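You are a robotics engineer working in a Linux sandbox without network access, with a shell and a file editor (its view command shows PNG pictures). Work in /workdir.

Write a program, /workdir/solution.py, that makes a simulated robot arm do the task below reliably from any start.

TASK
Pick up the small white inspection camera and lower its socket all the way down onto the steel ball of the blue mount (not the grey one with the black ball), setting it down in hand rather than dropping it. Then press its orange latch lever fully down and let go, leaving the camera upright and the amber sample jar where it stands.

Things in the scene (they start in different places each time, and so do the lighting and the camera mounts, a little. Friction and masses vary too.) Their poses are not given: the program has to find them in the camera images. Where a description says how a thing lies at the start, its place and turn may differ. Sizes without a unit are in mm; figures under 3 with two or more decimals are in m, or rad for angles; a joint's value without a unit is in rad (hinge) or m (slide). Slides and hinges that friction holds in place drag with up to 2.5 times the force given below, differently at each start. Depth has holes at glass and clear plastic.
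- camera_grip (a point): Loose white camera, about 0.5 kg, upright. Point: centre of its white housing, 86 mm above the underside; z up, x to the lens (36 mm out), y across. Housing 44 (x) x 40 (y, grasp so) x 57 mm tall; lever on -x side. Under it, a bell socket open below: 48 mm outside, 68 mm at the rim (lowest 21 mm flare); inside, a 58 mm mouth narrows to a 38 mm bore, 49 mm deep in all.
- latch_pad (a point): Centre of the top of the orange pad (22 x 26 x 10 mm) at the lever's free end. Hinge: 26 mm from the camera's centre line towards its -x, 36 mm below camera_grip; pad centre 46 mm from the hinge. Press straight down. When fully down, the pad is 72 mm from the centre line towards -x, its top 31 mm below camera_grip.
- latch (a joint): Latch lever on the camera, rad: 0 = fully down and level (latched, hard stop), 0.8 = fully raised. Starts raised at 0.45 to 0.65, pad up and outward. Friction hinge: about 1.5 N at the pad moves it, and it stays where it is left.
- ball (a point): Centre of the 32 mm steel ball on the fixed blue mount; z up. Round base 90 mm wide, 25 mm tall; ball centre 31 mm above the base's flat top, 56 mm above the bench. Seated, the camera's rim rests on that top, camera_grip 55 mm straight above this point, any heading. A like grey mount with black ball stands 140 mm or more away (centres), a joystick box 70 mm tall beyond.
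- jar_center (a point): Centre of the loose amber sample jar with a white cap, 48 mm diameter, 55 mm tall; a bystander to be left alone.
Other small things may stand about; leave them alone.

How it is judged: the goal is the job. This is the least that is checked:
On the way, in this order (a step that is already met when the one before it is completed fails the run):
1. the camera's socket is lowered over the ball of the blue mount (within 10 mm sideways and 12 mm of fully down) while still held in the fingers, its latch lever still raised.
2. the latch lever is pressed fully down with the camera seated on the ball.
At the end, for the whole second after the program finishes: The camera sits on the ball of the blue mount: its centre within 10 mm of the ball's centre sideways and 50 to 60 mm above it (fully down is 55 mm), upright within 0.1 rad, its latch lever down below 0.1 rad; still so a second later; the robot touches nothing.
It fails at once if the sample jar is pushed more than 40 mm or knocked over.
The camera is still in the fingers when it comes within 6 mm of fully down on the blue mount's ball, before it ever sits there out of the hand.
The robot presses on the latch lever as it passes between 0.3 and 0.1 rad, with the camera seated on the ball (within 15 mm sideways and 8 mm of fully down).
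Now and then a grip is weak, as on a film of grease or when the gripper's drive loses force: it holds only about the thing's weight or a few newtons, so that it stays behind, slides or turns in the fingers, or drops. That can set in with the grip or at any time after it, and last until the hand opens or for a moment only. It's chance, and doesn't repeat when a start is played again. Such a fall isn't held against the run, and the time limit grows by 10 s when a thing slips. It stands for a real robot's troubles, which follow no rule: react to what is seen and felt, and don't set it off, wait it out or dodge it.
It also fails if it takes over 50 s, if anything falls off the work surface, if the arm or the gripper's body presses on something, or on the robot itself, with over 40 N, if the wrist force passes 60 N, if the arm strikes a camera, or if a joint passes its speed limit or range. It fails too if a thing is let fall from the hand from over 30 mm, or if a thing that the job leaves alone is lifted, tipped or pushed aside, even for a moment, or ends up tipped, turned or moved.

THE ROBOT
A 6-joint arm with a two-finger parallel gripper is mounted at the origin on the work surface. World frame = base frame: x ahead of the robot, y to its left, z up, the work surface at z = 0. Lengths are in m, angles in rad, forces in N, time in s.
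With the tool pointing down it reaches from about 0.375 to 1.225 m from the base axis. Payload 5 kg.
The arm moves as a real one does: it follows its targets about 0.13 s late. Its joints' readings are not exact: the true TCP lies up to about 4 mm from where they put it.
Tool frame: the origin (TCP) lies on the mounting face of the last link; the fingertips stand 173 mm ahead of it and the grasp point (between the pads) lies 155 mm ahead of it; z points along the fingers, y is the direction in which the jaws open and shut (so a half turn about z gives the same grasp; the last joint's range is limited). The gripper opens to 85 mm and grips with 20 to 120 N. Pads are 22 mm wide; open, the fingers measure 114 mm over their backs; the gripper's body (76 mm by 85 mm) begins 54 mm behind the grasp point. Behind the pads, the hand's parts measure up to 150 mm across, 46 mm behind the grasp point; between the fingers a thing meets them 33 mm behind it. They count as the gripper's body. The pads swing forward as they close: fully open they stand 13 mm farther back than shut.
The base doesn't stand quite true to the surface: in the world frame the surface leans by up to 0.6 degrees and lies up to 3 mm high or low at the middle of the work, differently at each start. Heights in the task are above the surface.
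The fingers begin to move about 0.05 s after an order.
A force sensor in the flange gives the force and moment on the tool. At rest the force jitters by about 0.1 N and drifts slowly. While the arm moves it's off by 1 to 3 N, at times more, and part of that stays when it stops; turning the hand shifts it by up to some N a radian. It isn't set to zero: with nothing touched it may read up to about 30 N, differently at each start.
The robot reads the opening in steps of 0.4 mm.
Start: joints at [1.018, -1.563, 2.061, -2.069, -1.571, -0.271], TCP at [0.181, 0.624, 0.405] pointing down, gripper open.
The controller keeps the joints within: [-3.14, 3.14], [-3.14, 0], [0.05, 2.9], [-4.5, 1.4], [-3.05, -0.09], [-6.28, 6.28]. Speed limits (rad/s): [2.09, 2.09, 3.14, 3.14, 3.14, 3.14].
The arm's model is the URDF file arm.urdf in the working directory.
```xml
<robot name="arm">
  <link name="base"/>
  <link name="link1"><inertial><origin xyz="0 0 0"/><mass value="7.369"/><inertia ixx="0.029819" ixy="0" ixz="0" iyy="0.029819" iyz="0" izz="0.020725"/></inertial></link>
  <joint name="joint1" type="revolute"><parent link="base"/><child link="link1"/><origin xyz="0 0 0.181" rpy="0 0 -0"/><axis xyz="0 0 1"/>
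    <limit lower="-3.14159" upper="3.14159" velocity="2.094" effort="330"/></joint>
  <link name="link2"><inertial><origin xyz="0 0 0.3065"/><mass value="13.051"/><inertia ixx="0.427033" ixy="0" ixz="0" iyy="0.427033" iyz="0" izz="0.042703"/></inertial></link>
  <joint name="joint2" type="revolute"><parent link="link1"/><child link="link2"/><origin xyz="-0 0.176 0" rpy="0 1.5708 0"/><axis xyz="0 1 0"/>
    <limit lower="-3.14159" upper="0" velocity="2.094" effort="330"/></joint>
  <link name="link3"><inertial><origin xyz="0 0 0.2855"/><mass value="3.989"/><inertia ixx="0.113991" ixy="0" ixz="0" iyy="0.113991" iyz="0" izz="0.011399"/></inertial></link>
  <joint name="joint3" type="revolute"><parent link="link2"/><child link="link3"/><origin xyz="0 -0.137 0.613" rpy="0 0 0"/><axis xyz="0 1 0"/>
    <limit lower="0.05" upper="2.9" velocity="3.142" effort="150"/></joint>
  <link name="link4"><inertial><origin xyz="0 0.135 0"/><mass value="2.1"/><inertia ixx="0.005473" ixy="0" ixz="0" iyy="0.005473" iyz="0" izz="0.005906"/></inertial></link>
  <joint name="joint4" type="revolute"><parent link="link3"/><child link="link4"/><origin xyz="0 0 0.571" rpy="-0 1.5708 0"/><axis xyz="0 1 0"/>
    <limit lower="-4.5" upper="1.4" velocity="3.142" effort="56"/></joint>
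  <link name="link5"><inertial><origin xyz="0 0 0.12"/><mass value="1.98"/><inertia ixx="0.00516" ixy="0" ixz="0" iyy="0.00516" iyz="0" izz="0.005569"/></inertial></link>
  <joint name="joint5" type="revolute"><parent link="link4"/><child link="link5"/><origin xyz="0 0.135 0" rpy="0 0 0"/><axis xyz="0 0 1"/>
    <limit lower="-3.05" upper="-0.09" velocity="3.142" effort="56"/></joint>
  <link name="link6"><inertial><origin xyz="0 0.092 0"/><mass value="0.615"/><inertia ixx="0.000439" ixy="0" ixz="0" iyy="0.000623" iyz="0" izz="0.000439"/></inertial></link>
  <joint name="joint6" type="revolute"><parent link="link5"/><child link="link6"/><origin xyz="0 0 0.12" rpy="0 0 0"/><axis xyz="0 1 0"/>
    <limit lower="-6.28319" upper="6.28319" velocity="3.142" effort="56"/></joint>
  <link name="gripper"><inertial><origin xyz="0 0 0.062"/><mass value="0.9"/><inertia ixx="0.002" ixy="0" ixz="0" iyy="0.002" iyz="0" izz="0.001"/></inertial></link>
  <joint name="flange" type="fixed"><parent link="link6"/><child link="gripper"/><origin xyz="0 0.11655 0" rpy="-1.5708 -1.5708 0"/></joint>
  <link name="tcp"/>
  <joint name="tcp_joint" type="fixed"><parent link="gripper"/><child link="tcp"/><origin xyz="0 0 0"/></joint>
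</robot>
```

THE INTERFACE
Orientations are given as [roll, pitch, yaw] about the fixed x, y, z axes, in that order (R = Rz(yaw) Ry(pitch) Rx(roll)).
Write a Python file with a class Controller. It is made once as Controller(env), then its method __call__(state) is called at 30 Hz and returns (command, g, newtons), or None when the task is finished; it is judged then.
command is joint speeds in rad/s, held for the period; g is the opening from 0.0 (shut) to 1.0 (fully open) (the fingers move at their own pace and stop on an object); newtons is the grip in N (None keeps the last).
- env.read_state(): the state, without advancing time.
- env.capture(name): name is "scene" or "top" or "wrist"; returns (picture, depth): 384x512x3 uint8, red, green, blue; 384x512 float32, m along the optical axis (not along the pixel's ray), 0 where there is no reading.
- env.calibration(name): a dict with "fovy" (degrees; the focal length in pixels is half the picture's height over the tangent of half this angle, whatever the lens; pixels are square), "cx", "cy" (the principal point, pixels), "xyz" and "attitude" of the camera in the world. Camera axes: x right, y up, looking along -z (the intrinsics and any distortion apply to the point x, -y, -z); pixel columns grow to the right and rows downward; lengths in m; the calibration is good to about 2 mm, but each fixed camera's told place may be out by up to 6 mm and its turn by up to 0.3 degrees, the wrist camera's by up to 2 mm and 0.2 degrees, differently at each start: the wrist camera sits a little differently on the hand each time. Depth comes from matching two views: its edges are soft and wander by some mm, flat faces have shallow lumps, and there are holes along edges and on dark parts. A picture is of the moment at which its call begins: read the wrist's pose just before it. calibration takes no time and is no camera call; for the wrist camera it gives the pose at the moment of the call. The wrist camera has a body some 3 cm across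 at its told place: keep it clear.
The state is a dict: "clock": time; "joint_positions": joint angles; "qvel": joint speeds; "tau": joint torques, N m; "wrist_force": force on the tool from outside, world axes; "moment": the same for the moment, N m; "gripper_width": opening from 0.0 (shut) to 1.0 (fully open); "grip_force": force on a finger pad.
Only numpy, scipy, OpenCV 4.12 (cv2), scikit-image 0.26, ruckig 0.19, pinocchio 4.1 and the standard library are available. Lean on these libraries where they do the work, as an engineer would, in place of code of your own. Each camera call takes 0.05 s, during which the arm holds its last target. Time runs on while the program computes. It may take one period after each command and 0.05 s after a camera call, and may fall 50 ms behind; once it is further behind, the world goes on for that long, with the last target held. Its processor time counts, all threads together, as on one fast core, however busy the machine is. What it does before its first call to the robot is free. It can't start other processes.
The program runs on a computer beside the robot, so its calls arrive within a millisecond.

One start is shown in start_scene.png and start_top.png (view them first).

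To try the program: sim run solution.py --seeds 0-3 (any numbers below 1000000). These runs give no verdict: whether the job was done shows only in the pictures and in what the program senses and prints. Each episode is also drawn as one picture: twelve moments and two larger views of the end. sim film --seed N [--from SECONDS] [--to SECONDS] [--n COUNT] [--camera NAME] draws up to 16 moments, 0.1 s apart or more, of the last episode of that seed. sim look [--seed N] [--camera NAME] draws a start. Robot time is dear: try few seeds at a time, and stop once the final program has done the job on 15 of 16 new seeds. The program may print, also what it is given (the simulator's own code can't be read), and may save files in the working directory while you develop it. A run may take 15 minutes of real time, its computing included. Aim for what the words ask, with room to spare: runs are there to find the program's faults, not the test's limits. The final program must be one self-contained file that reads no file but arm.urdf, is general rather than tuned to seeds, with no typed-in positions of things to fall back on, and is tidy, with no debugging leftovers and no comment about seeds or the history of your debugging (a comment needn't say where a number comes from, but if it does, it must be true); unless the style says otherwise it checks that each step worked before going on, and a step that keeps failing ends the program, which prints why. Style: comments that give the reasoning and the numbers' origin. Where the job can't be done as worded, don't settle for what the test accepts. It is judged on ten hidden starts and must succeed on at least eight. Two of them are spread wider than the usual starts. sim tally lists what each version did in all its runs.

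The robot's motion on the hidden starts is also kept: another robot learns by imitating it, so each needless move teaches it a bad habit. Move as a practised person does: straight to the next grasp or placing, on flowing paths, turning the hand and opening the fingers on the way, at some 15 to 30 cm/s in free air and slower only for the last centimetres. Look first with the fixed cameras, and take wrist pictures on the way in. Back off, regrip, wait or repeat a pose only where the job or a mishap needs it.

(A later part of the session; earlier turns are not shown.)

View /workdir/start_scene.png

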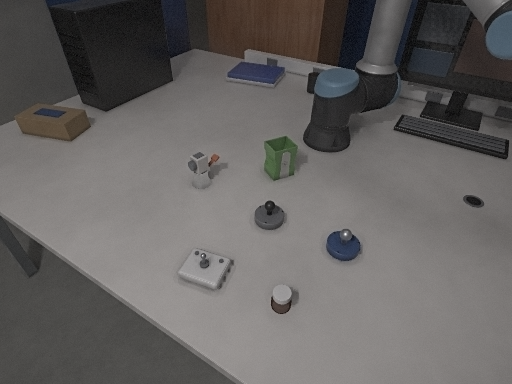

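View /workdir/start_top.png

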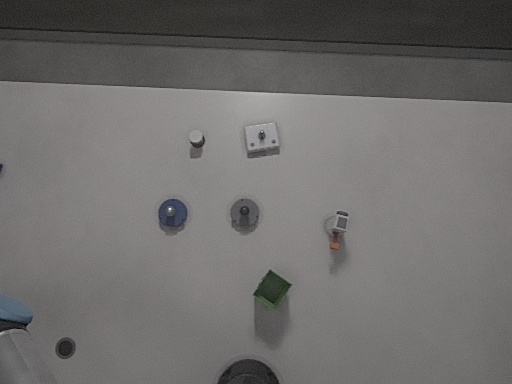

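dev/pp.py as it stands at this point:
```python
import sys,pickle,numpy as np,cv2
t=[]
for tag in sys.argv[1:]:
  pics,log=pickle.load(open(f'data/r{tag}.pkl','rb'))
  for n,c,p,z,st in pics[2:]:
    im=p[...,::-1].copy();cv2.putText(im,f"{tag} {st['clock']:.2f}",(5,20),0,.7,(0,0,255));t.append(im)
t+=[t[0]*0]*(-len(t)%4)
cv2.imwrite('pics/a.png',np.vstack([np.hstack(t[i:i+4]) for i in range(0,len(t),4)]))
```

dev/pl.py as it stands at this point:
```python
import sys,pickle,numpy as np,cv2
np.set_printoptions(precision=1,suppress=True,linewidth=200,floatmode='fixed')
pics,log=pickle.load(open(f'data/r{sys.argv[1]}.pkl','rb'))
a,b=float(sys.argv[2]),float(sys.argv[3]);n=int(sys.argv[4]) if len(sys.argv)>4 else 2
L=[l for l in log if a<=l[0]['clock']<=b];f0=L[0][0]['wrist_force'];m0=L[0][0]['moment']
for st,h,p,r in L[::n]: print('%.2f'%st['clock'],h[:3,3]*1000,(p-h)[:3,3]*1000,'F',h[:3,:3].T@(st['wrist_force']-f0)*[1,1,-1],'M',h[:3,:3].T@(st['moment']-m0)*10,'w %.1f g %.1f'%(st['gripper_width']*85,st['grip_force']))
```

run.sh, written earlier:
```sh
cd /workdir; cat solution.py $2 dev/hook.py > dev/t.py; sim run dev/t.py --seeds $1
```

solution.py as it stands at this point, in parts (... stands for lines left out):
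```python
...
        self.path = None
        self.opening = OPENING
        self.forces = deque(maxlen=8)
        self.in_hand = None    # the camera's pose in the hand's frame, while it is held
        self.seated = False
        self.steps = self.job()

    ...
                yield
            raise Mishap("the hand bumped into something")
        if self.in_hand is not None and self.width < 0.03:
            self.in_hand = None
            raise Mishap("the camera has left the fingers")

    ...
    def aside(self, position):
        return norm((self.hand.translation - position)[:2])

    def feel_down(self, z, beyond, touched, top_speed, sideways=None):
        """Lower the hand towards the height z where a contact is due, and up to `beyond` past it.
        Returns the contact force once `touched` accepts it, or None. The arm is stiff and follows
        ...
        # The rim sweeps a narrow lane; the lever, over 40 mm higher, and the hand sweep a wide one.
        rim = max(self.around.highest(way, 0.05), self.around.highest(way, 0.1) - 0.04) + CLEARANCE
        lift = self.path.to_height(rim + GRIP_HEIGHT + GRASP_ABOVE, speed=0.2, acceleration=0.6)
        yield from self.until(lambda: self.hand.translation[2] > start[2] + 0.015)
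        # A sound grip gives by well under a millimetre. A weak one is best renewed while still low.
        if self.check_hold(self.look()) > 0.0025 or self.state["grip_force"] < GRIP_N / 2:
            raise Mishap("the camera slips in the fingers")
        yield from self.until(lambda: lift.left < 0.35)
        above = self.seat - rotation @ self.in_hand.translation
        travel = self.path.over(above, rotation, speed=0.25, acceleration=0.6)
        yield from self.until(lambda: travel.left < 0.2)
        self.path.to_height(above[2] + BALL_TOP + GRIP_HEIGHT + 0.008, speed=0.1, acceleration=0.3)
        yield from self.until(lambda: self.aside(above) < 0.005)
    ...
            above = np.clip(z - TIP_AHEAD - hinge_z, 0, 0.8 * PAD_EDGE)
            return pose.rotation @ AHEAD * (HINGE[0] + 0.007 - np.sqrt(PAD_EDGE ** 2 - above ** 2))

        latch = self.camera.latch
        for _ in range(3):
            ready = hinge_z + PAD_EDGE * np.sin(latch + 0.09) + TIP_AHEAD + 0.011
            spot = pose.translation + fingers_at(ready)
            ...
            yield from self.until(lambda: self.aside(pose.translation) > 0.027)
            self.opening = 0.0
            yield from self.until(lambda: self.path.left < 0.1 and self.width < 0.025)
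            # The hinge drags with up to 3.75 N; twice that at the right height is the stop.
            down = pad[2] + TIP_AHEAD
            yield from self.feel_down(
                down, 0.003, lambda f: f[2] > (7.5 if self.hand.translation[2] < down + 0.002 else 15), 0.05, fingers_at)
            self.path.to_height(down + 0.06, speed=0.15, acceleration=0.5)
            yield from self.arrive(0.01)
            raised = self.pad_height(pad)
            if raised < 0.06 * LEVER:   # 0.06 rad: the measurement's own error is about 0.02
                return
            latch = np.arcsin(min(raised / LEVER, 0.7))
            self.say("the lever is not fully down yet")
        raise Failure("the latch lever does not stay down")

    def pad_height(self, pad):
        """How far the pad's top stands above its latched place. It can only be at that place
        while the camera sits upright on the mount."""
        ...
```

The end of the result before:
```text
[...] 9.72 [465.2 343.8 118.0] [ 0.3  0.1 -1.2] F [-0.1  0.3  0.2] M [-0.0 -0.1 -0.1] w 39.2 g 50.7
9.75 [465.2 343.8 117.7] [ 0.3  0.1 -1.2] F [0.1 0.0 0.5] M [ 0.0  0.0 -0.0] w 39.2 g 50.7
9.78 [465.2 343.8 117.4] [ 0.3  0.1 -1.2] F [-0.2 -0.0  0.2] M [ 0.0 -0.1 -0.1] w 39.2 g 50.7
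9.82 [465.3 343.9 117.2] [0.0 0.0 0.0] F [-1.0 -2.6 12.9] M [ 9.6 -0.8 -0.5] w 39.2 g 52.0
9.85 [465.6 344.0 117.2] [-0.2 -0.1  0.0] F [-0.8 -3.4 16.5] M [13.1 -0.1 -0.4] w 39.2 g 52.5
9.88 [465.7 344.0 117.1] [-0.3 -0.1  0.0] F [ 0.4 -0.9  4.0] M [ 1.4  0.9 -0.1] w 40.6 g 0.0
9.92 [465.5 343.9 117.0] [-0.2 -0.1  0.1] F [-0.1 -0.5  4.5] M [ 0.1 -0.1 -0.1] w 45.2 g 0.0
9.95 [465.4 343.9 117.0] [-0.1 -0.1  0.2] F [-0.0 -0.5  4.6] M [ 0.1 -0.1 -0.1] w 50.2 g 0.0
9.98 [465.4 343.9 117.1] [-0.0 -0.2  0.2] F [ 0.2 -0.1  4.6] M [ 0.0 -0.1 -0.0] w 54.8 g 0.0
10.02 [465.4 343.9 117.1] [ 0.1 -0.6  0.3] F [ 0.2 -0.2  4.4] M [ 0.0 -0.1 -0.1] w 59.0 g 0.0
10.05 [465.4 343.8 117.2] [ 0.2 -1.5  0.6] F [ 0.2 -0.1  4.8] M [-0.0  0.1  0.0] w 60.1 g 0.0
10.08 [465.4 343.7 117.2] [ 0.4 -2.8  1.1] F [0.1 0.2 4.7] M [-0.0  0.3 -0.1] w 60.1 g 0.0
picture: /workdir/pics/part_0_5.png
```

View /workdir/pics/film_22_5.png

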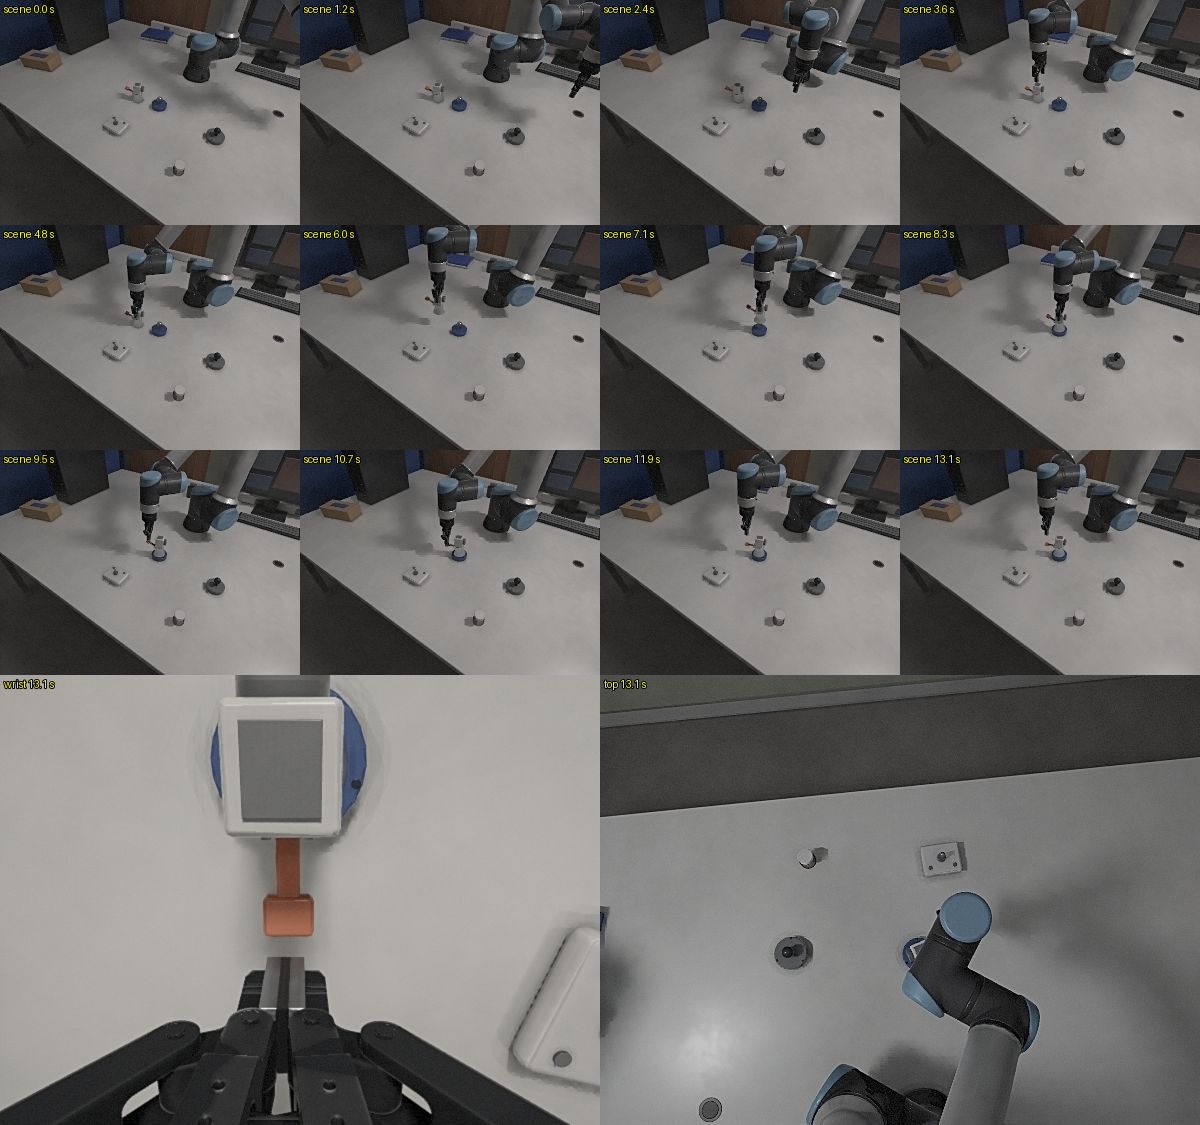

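```bash
cd /workdir; cat > dev/ed.py <<'E'
exec(open('dev/e.py').read())
between("            # The hinge drags with up","            self.path.to_height(down + 0.06","""            down = pad[2] + TIP_AHEAD
            yield from self.feel_down(down, beyond, self.lever_stop(down), 0.05, fingers_at)
""")
rep("        latch = self.camera.latch\n        for _","        latch, beyond = self.camera.latch, 0.003\n        for _")
rep("            latch = np.arcsin(min(raised / LEVER, 0.7))\n","            latch, beyond = np.arcsin(min(raised / LEVER, 0.7)), beyond + 0.003\n")
rep("    def pad_height(","""    def lever_stop(self, down):
        \"\"\"A test on the force that tells the lever's stop, due at the hand's height `down`: a rise
        over the hinge's drag just before. Pushing on would only rock the camera on its rim.\"\"\"
        drag = deque([0.0], maxlen=4)

        def touched(force):
            if self.hand.translation[2] > down + 0.0025:
                drag.append(force[2])
                return force[2] > 15   # four times the most that the hinge drags with
            return force[2] > np.mean(drag) + 2.5

        return touched

    def pad_height(""")
rep("""            self.in_hand = None
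            raise Mishap("the camera has left""","""            self.in_hand, self.opening = None, OPENING
            raise Mishap("the camera has left""")
between("        yield from self.until(lambda: self.hand.translation[2] > start[2] + 0.015)","        above = self.seat - rot","""        # A sound grip gives by well under a millimetre. A weak one is best renewed while still low.
        yield from self.until(lambda: self.hand.translation[2] > start[2] + 0.015 or self.grip_weak())
        slid = self.grip_weak() or self.check_hold(self.look()) > 0.0025
        yield from self.until(lambda: slid or lift.left < 0.35 or self.grip_weak())
        if slid or self.grip_weak():
            raise Mishap("the camera slips in the fingers")
""")
rep("    def feel_down(","""    def grip_weak(self):
        return self.state["grip_force"] < 0.6 * GRIP_N

    def feel_down(""")
save()
E
python dev/ed.py
cat > dev/drop.py <<'E'

_C1 = Controller
class Controller(_C1):
    t0=None
    def __call__(s, st):
        r=super().__call__(st)
        if r is None: return r
        if s.t0 is None and s.in_hand is not None:
            frac=0.1+0.8*(s.first_place[0]*1e4%1)
            if s.aside(s.first_place)>frac*norm((s.seat-s.first_place)[:2]): s.t0=st['clock']; s.say(f'FORCED DROP {frac:.2f}')
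        if s.t0 is not None and st['clock']<s.t0+0.17: return r[0],0.55,r[2]
        return r
E
sh dev/run.sh 10-15 dev/drop.py
```

```text
seed 10: ran (11.84 s, 0.54 s of it while the program computed)
  peaks (forces smoothed over 0.04 s; joint_speed as a share of its limit): {'wrist_N': 5.5, 'joint_speed': 0.33}
  printed:
      4.0 s    sight True [ 0.545 -0.289  0.088] corr [ 0.1 -1.1 -0.7] tilt 0.00 latch 0.61 sup 0.98
      5.8 s    hold [ 0.4 -0.7  3.5] slid 0.2 tilt 0.009 latch 0.62 sup 0.99 g 51
      8.1 s  FORCED DROP 0.59
      8.5 s  the camera has left the fingers
      9.0 s    sight False [ 0.546 -0.289  0.105] corr [0. 0. 0.] tilt 0.01 latch 0.62 sup 0.99
      9.9 s    found [0.506 0.249 0.028] tilt 1.70 up [ 0.01  0.99 -0.12] latch 0.60 sup 0.96
      9.9 s  giving up: the fallen camera lies where the hand cannot take it
    tag 96757
seed 11: ran (30.27 s, 0.33 s of it while the program computed)
  peaks (forces smoothed over 0.04 s; joint_speed as a share of its limit): {'wrist_N': 8.79, 'joint_speed': 0.44}
  printed:
      3.4 s    sight True [ 0.423 -0.171  0.084] corr [ 8.7 -3.  -0.1] tilt 0.00 latch 0.48 sup 0.99
      5.3 s    hold [0.3 1.2 3.5] slid 0.3 tilt 0.008 latch 0.49 sup 0.99 g 51
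      6.8 s  FORCED DROP 0.59
      7.2 s  the camera has left the fingers
      7.7 s    sight False [ 0.424 -0.171  0.101] corr [0. 0. 0.] tilt 0.01 latch 0.49 sup 0.99
      8.8 s    found [0.548 0.072 0.022] tilt 1.68 up [ 0.   -0.99 -0.11] latch 0.41 sup 0.91
     11.5 s    sight True [0.543 0.074 0.023] corr [-4.8  2.1  1.3] tilt 1.69 latch 0.39 sup 0.98
     16.2 s    hold [-0.2 -5.4 10.2] slid 1.0 tilt 0.018 latch 0.39 sup 0.99 g 54
     18.1 s    felt [-1.   0.5  5.7] gap -0.8
     21.2 s    sight True [0.544 0.075 0.084] corr [1.4 2.6 1.5] tilt 0.00 latch 0.40 sup 0.99
     23.1 s    hold [-0.5  1.4  3.3] slid -0.0 tilt 0.006 latch 0.40 sup 1.00 g 51
     24.6 s    hold [-0.6  1.   3.3] slid -0.0 tilt 0.003 latch 0.40 sup 1.00 g 51
               mount [0.398 0.167 0.021] [2.1 8.5 0.2]
     26.0 s    felt [-1.1 -0.9 11.4] gap 0.0
     28.0 s    felt [-0.5  0.4  4.1] gap 1.4
     28.9 s    pad 0.1
     28.9 s  done: the camera is seated and latched
    tag 65508
seed 12: ran (31.77 s, 0.47 s of it while the program computed)
  peaks (forces smoothed over 0.04 s; joint_speed as a share of its limit): {'wrist_N': 7.15, 'joint_speed': 0.38}
  printed:
      3.2 s    sight True [ 0.546 -0.072  0.09 ] corr [-0.4 -5.3  6.6] tilt 0.00 latch 0.66 sup 1.00
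      5.1 s    hold [0.3 0.4 3.4] slid 0.1 tilt 0.008 latch 0.64 sup 1.00 g 51
      7.1 s  FORCED DROP 0.77
      7.5 s  the camera has left the fingers
      8.0 s    sight False [ 0.546 -0.071  0.108] corr [0. 0. 0.] tilt 0.01 latch 0.64 sup 1.00
      9.0 s    found [0.533 0.198 0.067] tilt 1.17 up [ 0.92 -0.06  0.39] latch 0.65 sup 0.97
     10.9 s    sight True [0.533 0.197 0.066] corr [-0.1 -1.  -1.3] tilt 1.17 latch 0.65 sup 0.99
     13.2 s  the camera has left the fingers
     13.7 s    sight True [0.534 0.197 0.066] corr [ 1.  -0.1  0.2] tilt 1.17 latch 0.65 sup 0.99
     14.4 s    sight True [0.533 0.197 0.066] corr [-0.9 -0.4 -0.2] tilt 1.17 latch 0.65 sup 0.99
     18.2 s    hold [0.4 0.2 9.9] slid 0.9 tilt 0.013 latch 0.65 sup 1.00 g 53
     20.0 s    felt [-2.5  0.8  9.2] gap -1.8
     22.1 s    sight True [0.533 0.196 0.089] corr [ 0.3 -0.6  0.2] tilt 0.00 latch 0.80 sup 1.00
     23.9 s    hold [0.1 0.6 3.4] slid 0.2 tilt 0.010 latch 0.80 sup 1.00 g 51
     25.4 s    hold [0.1 0.7 3.4] slid 0.0 tilt 0.011 latch 0.80 sup 1.00 g 51
               mount [0.52  0.348 0.029] [ 1.2  5.  -1.5]
     26.9 s    felt [-1.8 -1.8 10.7] gap -0.4
     29.5 s    felt [ 0.2 -1.9  6.9] gap -0.5
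     30.4 s    pad 0.4
     30.4 s  done: the camera is seated and latched
    tag 59460
seed 13: ran (18.87 s, 0.44 s of it while the program computed)
  peaks (forces smoothed over 0.04 s; joint_speed as a share of its limit): {'wrist_N': 7.07, 'joint_speed': 0.3}
  printed:
      3.5 s    sight True [ 0.591 -0.127  0.088] corr [-1.8 -4.4 -1.4] tilt 0.00 latch 0.60 sup 0.98
      5.4 s    hold [-0.5  1.8  3.2] slid -0.1 tilt 0.006 latch 0.60 sup 0.99 g 52
      6.7 s  FORCED DROP 0.44
      7.1 s  the camera has left the fingers
      7.6 s    sight False [ 0.589 -0.128  0.105] corr [0. 0. 0.] tilt 0.01 latch 0.60 sup 0.99
      8.6 s    found [0.566 0.073 0.088] tilt 0.01 up [0.   0.01 1.  ] latch 0.47 sup 0.92
      9.8 s    sight True [0.565 0.073 0.088] corr [-0.4 -0.2  0. ] tilt 0.00 latch 0.46 sup 0.98
     11.7 s    hold [-0.2  1.2  3.2] slid -0.1 tilt 0.012 latch 0.47 sup 0.98 g 52
     13.0 s    hold [-0.1  0.5  3.2] slid 0.1 tilt 0.016 latch 0.47 sup 0.99 g 52
               mount [0.603 0.182 0.029] [-3.6  0.  -2.4]
     14.4 s    felt [-4.  -1.5  9.4] gap 0.5
     16.6 s    felt [-0.5  0.1  4.3] gap -0.2
     17.5 s    pad -0.7
     17.5 s  done: the camera is seated and latched
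    tag 59028
seed 14: ran (17.53 s)
  peaks (forces smoothed over 0.04 s; joint_speed as a share of its limit): {'wrist_N': 12.22, 'joint_speed': 0.33}
  printed:
      4.0 s    sight True [ 0.496 -0.316  0.09 ] corr [ 0.7 -2.7  7. ] tilt 0.00 latch 0.63 sup 1.00
      5.8 s    hold [0.  1.1 3.9] slid 0.7 tilt 0.007 latch 0.65 sup 1.00 g 51
      7.4 s  FORCED DROP 0.80
      7.7 s    hold [-5.3 -1.4 76.6] slid 72.7 tilt 0.019 latch 0.55 sup 0.85 g 0
               mount [ 0.472 -0.053  0.028] [ 1.8 -1.1  0.7]
      7.8 s  the camera has left the fingers
      8.3 s    sight True [ 0.472 -0.055  0.114] corr [-0.9 -4.3 -1.4] tilt 0.01 latch 0.61 sup 1.00
      9.1 s    sight True [ 0.473 -0.055  0.114] corr [ 0.9  0.3 -0.1] tilt 0.00 latch 0.60 sup 1.00
     10.9 s    hold [-0.8  1.   4.1] slid 0.7 tilt 0.007 latch 0.61 sup 1.00 g 53
     11.2 s    hold [-0.8  1.4  4. ] slid -0.0 tilt 0.009 latch 0.60 sup 1.00 g 53
               mount [ 0.474 -0.054  0.029] [ 1.   0.9 -0.8]
     12.8 s    felt [-0.9  0.9 10.4] gap -1.5
     15.3 s    felt [-0.5  1.5  6. ] gap -0.6
     16.2 s    pad 0.4
     16.2 s  done: the camera is seated and latched
    tag 98920
seed 15: ran (23.09 s, 0.41 s of it while the program computed)
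  peaks (forces smoothed over 0.04 s; joint_speed as a share of its limit): {'wrist_N': 23.66, 'joint_speed': 0.49}
  printed:
      3.8 s    sight True [ 0.622 -0.213  0.085] corr [ 4.6 -4.3  4.3] tilt 0.00 latch 0.63 sup 0.98
      5.7 s  the camera slips in the fingers
      5.8 s  the camera has left the fingers
      6.3 s    sight True [ 0.622 -0.212  0.085] corr [0.4 1.1 0.1] tilt 0.01 latch 0.63 sup 0.98
      8.1 s    hold [ 0.3 -0.7  3.4] slid 0.1 tilt 0.013 latch 0.63 sup 0.99 g 51
      9.3 s  FORCED DROP 0.36
      9.8 s  the camera has left the fingers
     10.2 s    sight False [ 0.622 -0.211  0.102] corr [0. 0. 0.] tilt 0.01 latch 0.63 sup 0.99
     11.2 s    found [0.573 0.116 0.027] tilt 1.65 up [-0.2  -0.98 -0.08] latch 0.60 sup 0.98
     14.0 s    sight True [0.575 0.115 0.026] corr [ 2.2 -0.9 -1. ] tilt 1.65 latch 0.72 sup 0.82
     19.2 s  the camera has turned in the fingers
     21.5 s    felt [ 5.4  1.  12.4] gap 21.9
     21.8 s  the hand bumped into something
     21.8 s  giving up: five tries went wrong, the last because the hand bumped into something
    tag 96177
seed 10 drawn, picture: /workdir/pics/film_28_10.png
seed 11 drawn, picture: /workdir/pics/film_28_11.png
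seed 12 drawn, picture: /workdir/pics/film_28_12.png
seed 13 drawn, picture: /workdir/pics/film_28_13.png
seed 14 drawn, picture: /workdir/pics/film_28_14.png
seed 15 drawn, picture: /workdir/pics/film_28_15.png
6 run
```

View /workdir/pics/film_28_10.png

```bash
cd /workdir; python dev/pp.py 96177 65508; python dev/pl.py 96177 14 22 5; python dev/pl.py 59460 11.9 13.6 2
```

View /workdir/pics/a.png

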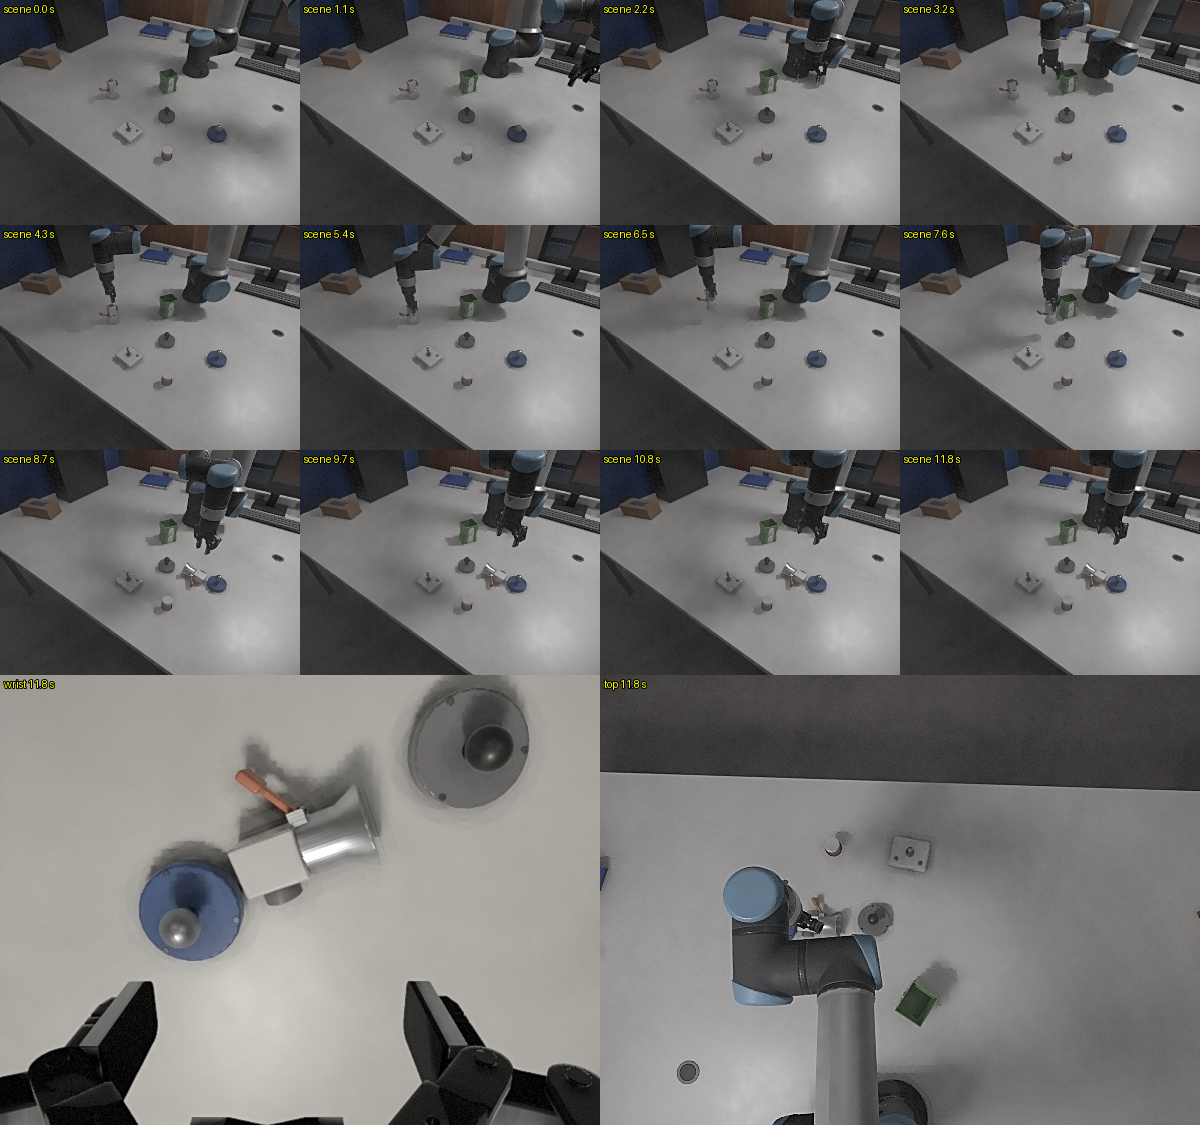

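```text
14.03 [615.7 165.4  89.8] [ 0.2  0.0 -2.0] F [ 0.0  0.0 -0.0] M [0.0 0.0 0.0] w 76.0 g 0.0
14.24 [615.8 165.2  87.8] [-1.1 -1.7 -2.1] F [1.0 0.4 0.5] M [-0.1  0.6  0.1] w 76.0 g 0.0
14.41 [614.1 162.6  84.5] [-3.9 -5.9 -7.0] F [ 0.6 -0.5  1.0] M [-0.2  0.7 -0.1] w 76.0 g 0.0
14.57 [609.8 155.9  76.6] [-4.7 -7.1 -8.5] F [0.9 0.3 0.1] M [-0.2  0.7 -0.1] w 76.0 g 0.0
14.74 [604.8 148.1  67.3] [-4.7 -7.3 -8.6] F [ 1.0 -0.5 -0.1] M [-0.2  0.5 -0.0] w 76.0 g 0.0
14.91 [599.7 140.2  57.8] [-4.7 -7.3 -8.6] F [ 0.7 -0.0  0.3] M [-0.1  0.5  0.0] w 76.0 g 0.0
15.07 [594.6 132.2  48.4] [-4.7 -7.3 -8.6] F [ 1.0 -1.2  0.7] M [-0.2  0.6 -0.1] w 76.0 g 0.0
15.24 [589.6 124.4  39.1] [-3.6 -5.6 -6.7] F [0.3 0.2 0.7] M [-0.1  0.6 -0.1] w 76.0 g 0.0
15.41 [586.0 119.1  32.8] [-0.9 -1.5 -1.7] F [ 0.9 -0.1  0.8] M [-0.2  0.6 -0.2] w 76.0 g 0.0
15.57 [585.2 117.8  31.2] [-0.0 -0.1 -0.1] F [0.7 0.2 0.4] M [-0.1  0.6 -0.0] w 70.3 g 0.0
15.74 [585.4 117.6  31.3] [-0.2  0.0 -0.0] F [3.5 0.2 3.6] M [-1.4  9.1 -0.6] w 55.8 g 55.6
15.91 [585.1 117.7  32.0] [ 0.0 -0.0  6.6] F [-3.3 -1.1 -3.2] M [  3.0 -10.8   0.1] w 55.8 g 54.8
16.07 [584.8 117.6  41.1] [ 0.4  0.0 20.6] F [-3.8 -0.6 -3.7] M [  3.2 -11.3   0.1] w 55.8 g 54.8
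16.24 [584.9 117.7  65.0] [ 0.3 -0.0 29.4] F [-4.3 -1.3 -3.1] M [  2.9 -10.5   0.1] w 55.8 g 54.8
16.41 [585.1 117.7  97.0] [ 0.0 -0.1 30.8] F [-3.9 -0.9 -2.8] M [  2.8 -10.0   0.1] w 55.8 g 54.8
16.57 [585.2 117.7 130.2] [ 0.0 -0.1 30.9] F [-3.2 -0.8 -3.5] M [ 2.7 -9.9  0.1] w 55.8 g 54.8
16.74 [585.2 117.7 163.5] [-0.0 -0.1 29.7] F [-3.4 -0.4 -2.7] M [ 2.7 -9.8  0.1] w 55.8 g 54.8
16.91 [585.3 117.7 194.1] [-0.1 -0.1 19.6] F [-2.7 -0.6 -3.2] M [ 2.4 -8.6 -0.1] w 55.8 g 54.8
17.07 [585.3 117.7 212.9] [-0.1 -0.0  6.1] F [-2.3 -0.9 -2.2] M [ 2.3 -8.6  0.0] w 55.8 g 54.8
17.24 [585.0 117.8 218.0] [0.0 0.0 1.0] F [-3.0 -0.9 -3.1] M [ 2.9 -9.1  0.1] w 55.8 g 54.7
17.41 [584.7 118.0 218.5] [0.1 0.2 0.5] F [-2.2 -1.0 -3.9] M [ 3.8 -7.6  0.5] w 55.8 g 54.7
17.57 [584.5 118.2 218.6] [0.2 0.2 0.4] F [-1.6 -2.6 -4.4] M [ 4.4 -4.5  1.0] w 55.8 g 54.7
17.74 [584.3 118.5 218.6] [0.2 0.3 0.4] F [-0.8 -2.7 -4.4] M [ 4.6 -1.1  1.8] w 55.8 g 54.6
17.91 [584.1 118.7 218.6] [0.2 0.3 0.4] F [ 0.9 -1.4 -3.1] M [1.3 4.5 2.9] w 55.8 g 55.0
18.07 [583.9 119.0 218.6] [0.2 0.3 0.4] F [ 0.9 -2.6 -4.7] M [3.6 5.7 4.1] w 55.5 g 62.1
18.24 [583.8 119.3 218.6] [0.1 0.3 0.4] F [ 3.4 -3.5 -4.8] M [2.4 9.1 5.4] w 55.5 g 62.1
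18.41 [583.7 119.6 218.6] [0.1 0.3 0.4] F [ 4.4 -2.7 -4.8] M [ 0.6 12.0  6.7] w 55.5 g 62.2
18.57 [583.5 119.9 218.6] [0.1 0.3 0.4] F [ 3.8 -1.9 -4.3] M [-1.5 14.8  7.9] w 55.5 g 62.2
18.74 [583.4 120.2 218.6] [0.0 0.3 0.4] F [ 4.6 -1.9 -3.3] M [-3.9 16.8  9.1] w 55.5 g 62.3
18.91 [583.3 120.5 218.6] [0.0 0.3 0.4] F [ 5.2 -2.1 -3.9] M [-6.3 18.3 10.2] w 55.5 g 62.3
19.07 [583.2 120.7 218.6] [0.0 0.2 0.4] F [ 6.0 -0.5 -3.3] M [-8.0 18.9 11.0] w 55.5 g 62.4
19.24 [583.2 120.8 218.6] [ 0.0  0.1 -0.0] F [ 6.0 -0.3 -3.2] M [-8.9 19.0 11.2] w 55.5 g 62.4
19.46 [583.2 120.8 217.2] [-0.0  0.0 -5.8] F [ 5.5 -0.9 -2.8] M [-9.1 18.2 11.2] w 55.5 g 62.4
19.62 [583.2 120.8 210.3] [ 0.0  0.0 -7.3] F [ 5.5 -0.5 -2.8] M [-9.0 18.9 11.3] w 55.5 g 62.4
19.79 [583.1 120.8 202.1] [ 0.1 -0.0 -7.4] F [ 5.3 -0.4 -3.4] M [-9.0 18.9 11.2] w 55.5 g 62.4
19.96 [583.1 120.8 193.7] [ 0.1 -0.0 -7.4] F [ 5.2 -1.1 -3.1] M [-9.0 19.0 11.2] w 55.5 g 62.4
20.12 [583.1 120.8 185.4] [ 0.1 -0.0 -7.4] F [ 5.4 -0.8 -2.8] M [-9.1 19.0 11.1] w 55.5 g 62.4
20.29 [583.1 120.8 177.1] [ 0.1 -0.0 -7.4] F [ 5.9 -1.3 -3.1] M [-9.1 19.0 11.1] w 55.5 g 62.4
20.46 [583.1 120.8 168.7] [ 0.1 -0.0 -7.4] F [ 6.1 -0.9 -3.5] M [-9.0 18.9 11.3] w 55.5 g 62.4
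20.62 [583.1 120.8 160.4] [ 0.1 -0.0 -7.4] F [ 5.6 -0.8 -2.5] M [-9.0 19.0 11.2] w 55.5 g 62.4
20.79 [583.1 120.8 152.1] [ 0.1 -0.0 -7.4] F [ 5.5 -0.7 -2.7] M [-8.9 18.9 11.3] w 55.5 g 62.4
20.96 [583.1 120.8 143.7] [ 0.1 -0.0 -7.4] F [ 5.8 -0.6 -3.0] M [-9.0 19.0 11.3] w 55.5 g 62.4
21.12 [583.1 120.8 135.4] [ 0.1 -0.0 -7.4] F [ 5.9 -0.2 -3.4] M [-9.1 19.0 11.2] w 55.5 g 62.4
21.29 [583.1 120.8 127.1] [ 0.1 -0.0 -7.4] F [ 5.6 -0.6 -2.7] M [-9.0 19.1 11.2] w 55.5 g 62.4
21.46 [583.1 120.8 118.8] [ 0.1 -0.0 -7.4] F [ 6.0 -0.9 -2.9] M [-9.1 19.0 11.1] w 55.5 g 62.4
21.62 [583.5 120.8 116.3] [ 0.5 -0.1  1.6] F [ 2.0 -0.5  0.1] M [-9.3  8.4 11.3] w 66.1 g 0.0
21.79 [584.0 120.7 117.8] [ 0.0 -0.0  0.2] F [ 2.3 -0.8 -0.3] M [-9.4  8.3 11.4] w 84.8 g 0.0
11.92 [533.7 179.7 100.7] [ -0.3   5.4 -11.0] F [ 0.0  0.0 -0.0] M [0.0 0.0 0.0] w 57.9 g 0.0
11.98 [533.6 182.0  95.9] [ -0.3   5.4 -11.0] F [-1.1 -0.3  0.3] M [ 0.1  0.2 -0.2] w 57.9 g 0.0
12.05 [533.5 184.4  91.1] [ -0.3   5.3 -10.7] F [-0.8 -1.0  0.3] M [-0.2  0.2 -0.2] w 57.9 g 0.0
12.12 [533.4 186.7  86.4] [-0.3  4.7 -9.6] F [-0.1 -0.6  0.3] M [-0.1  0.2 -0.2] w 57.9 g 0.0
12.18 [533.3 188.9  82.0] [-0.2  3.7 -7.4] F [-0.7 -0.8  0.0] M [-0.2  0.3 -0.3] w 57.9 g 0.0
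12.25 [533.2 190.6  78.4] [-0.1  2.3 -4.7] F [-0.6 -1.1  0.1] M [-0.1  0.1 -0.1] w 57.9 g 0.0
12.32 [533.1 191.9  75.9] [ 0.0  1.2 -2.3] F [-0.3 -0.6  0.1] M [-0.2  0.1 -0.2] w 57.9 g 0.0
12.38 [533.0 192.5  74.5] [ 0.1  0.5 -0.9] F [-0.8 -0.8 -0.3] M [-0.3  0.1 -0.3] w 57.9 g 0.0
12.45 [533.0 192.8  73.9] [ 0.1  0.2 -0.3] F [-0.5 -0.7 -0.0] M [-0.4  0.0 -0.3] w 56.5 g 0.0
12.52 [533.1 193.0  73.7] [ 0.0  0.1 -0.1] F [-0.5 -0.7  0.1] M [-0.3  0.1 -0.3] w 47.3 g 0.0
12.58 [533.1 193.0  73.6] [-0.0  0.0 -0.1] F [ 0.8 -0.0  1.1] M [-3.2  3.5  0.0] w 39.2 g 54.1
12.65 [533.2 193.0  73.7] [-0.1 -0.0  0.5] F [ 0.6 -0.6  1.3] M [-1.0  3.5 -0.2] w 39.2 g 54.0
12.72 [533.1 193.0  73.8] [-0.1 -0.0  2.6] F [-0.3  0.1 -1.9] M [-3.8  0.4 -0.3] w 39.2 g 54.0
12.78 [532.9 193.0  74.3] [ 0.2 -0.0  6.7] F [-1.8 -0.6 -4.3] M [-0.8 -4.8 -0.2] w 39.2 g 53.3
12.85 [532.7 193.0  76.4] [ 0.4 -0.0 11.9] F [-1.8 -1.1 -1.9] M [-0.5 -3.3 -0.1] w 39.6 g 24.2
12.92 [532.7 193.1  80.6] [ 0.3 -0.0 17.0] F [-1.4 -1.0 -1.8] M [ 1.5 -1.6 -0.2] w 39.6 g 18.3
12.98 [532.8 193.0  87.1] [ 0.3 -0.0 20.8] F [-0.8 -0.4 -2.3] M [ 2.1 -1.5 -0.1] w 39.6 g 14.5
13.05 [532.9 193.0  95.6] [ 0.2 -0.0 22.6] F [-1.1 -0.4 -1.0] M [ 1.3 -0.9 -0.3] w 39.6 g 10.2
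13.12 [533.0 193.0 105.2] [ 0.1  0.0 22.1] F [-0.2 -0.7 -1.6] M [-0.0 -0.6 -0.4] w 38.9 g 13.8
13.18 [533.2 193.0 115.0] [-0.1  0.0 19.1] F [-0.8 -0.5 -0.2] M [-0.5  0.2 -0.3] w 30.7 g 0.0
13.25 [533.3 193.0 123.9] [-0.2  0.1 13.7] F [-1.0  0.1  1.2] M [-0.4  0.3 -0.2] w 20.1 g 0.0
13.32 [533.4 193.0 130.8] [-0.3  0.1  8.0] F [-0.2 -0.0 -0.3] M [-0.3  0.5 -0.3] w 23.3 g 0.0
13.38 [533.4 193.0 135.2] [-0.3  0.1  3.8] F [-0.3 -0.2  0.4] M [-0.3  0.5 -0.2] w 33.2 g 0.0
13.45 [533.3 193.1 137.5] [-0.2  0.0  1.5] F [-0.1 -0.6  0.2] M [-0.4  0.5 -0.3] w 43.1 g 0.0
13.52 [533.2 193.1 138.5] [-0.1  0.0  0.5] F [-0.6 -0.9  0.2] M [-0.4  0.4 -0.1] w 53.0 g 0.0
13.58 [533.1 193.1 138.8] [-0.1 -0.0  0.2] F [-0.5 -0.7 -0.2] M [-0.4  0.3 -0.3] w 62.5 g 0.0
```

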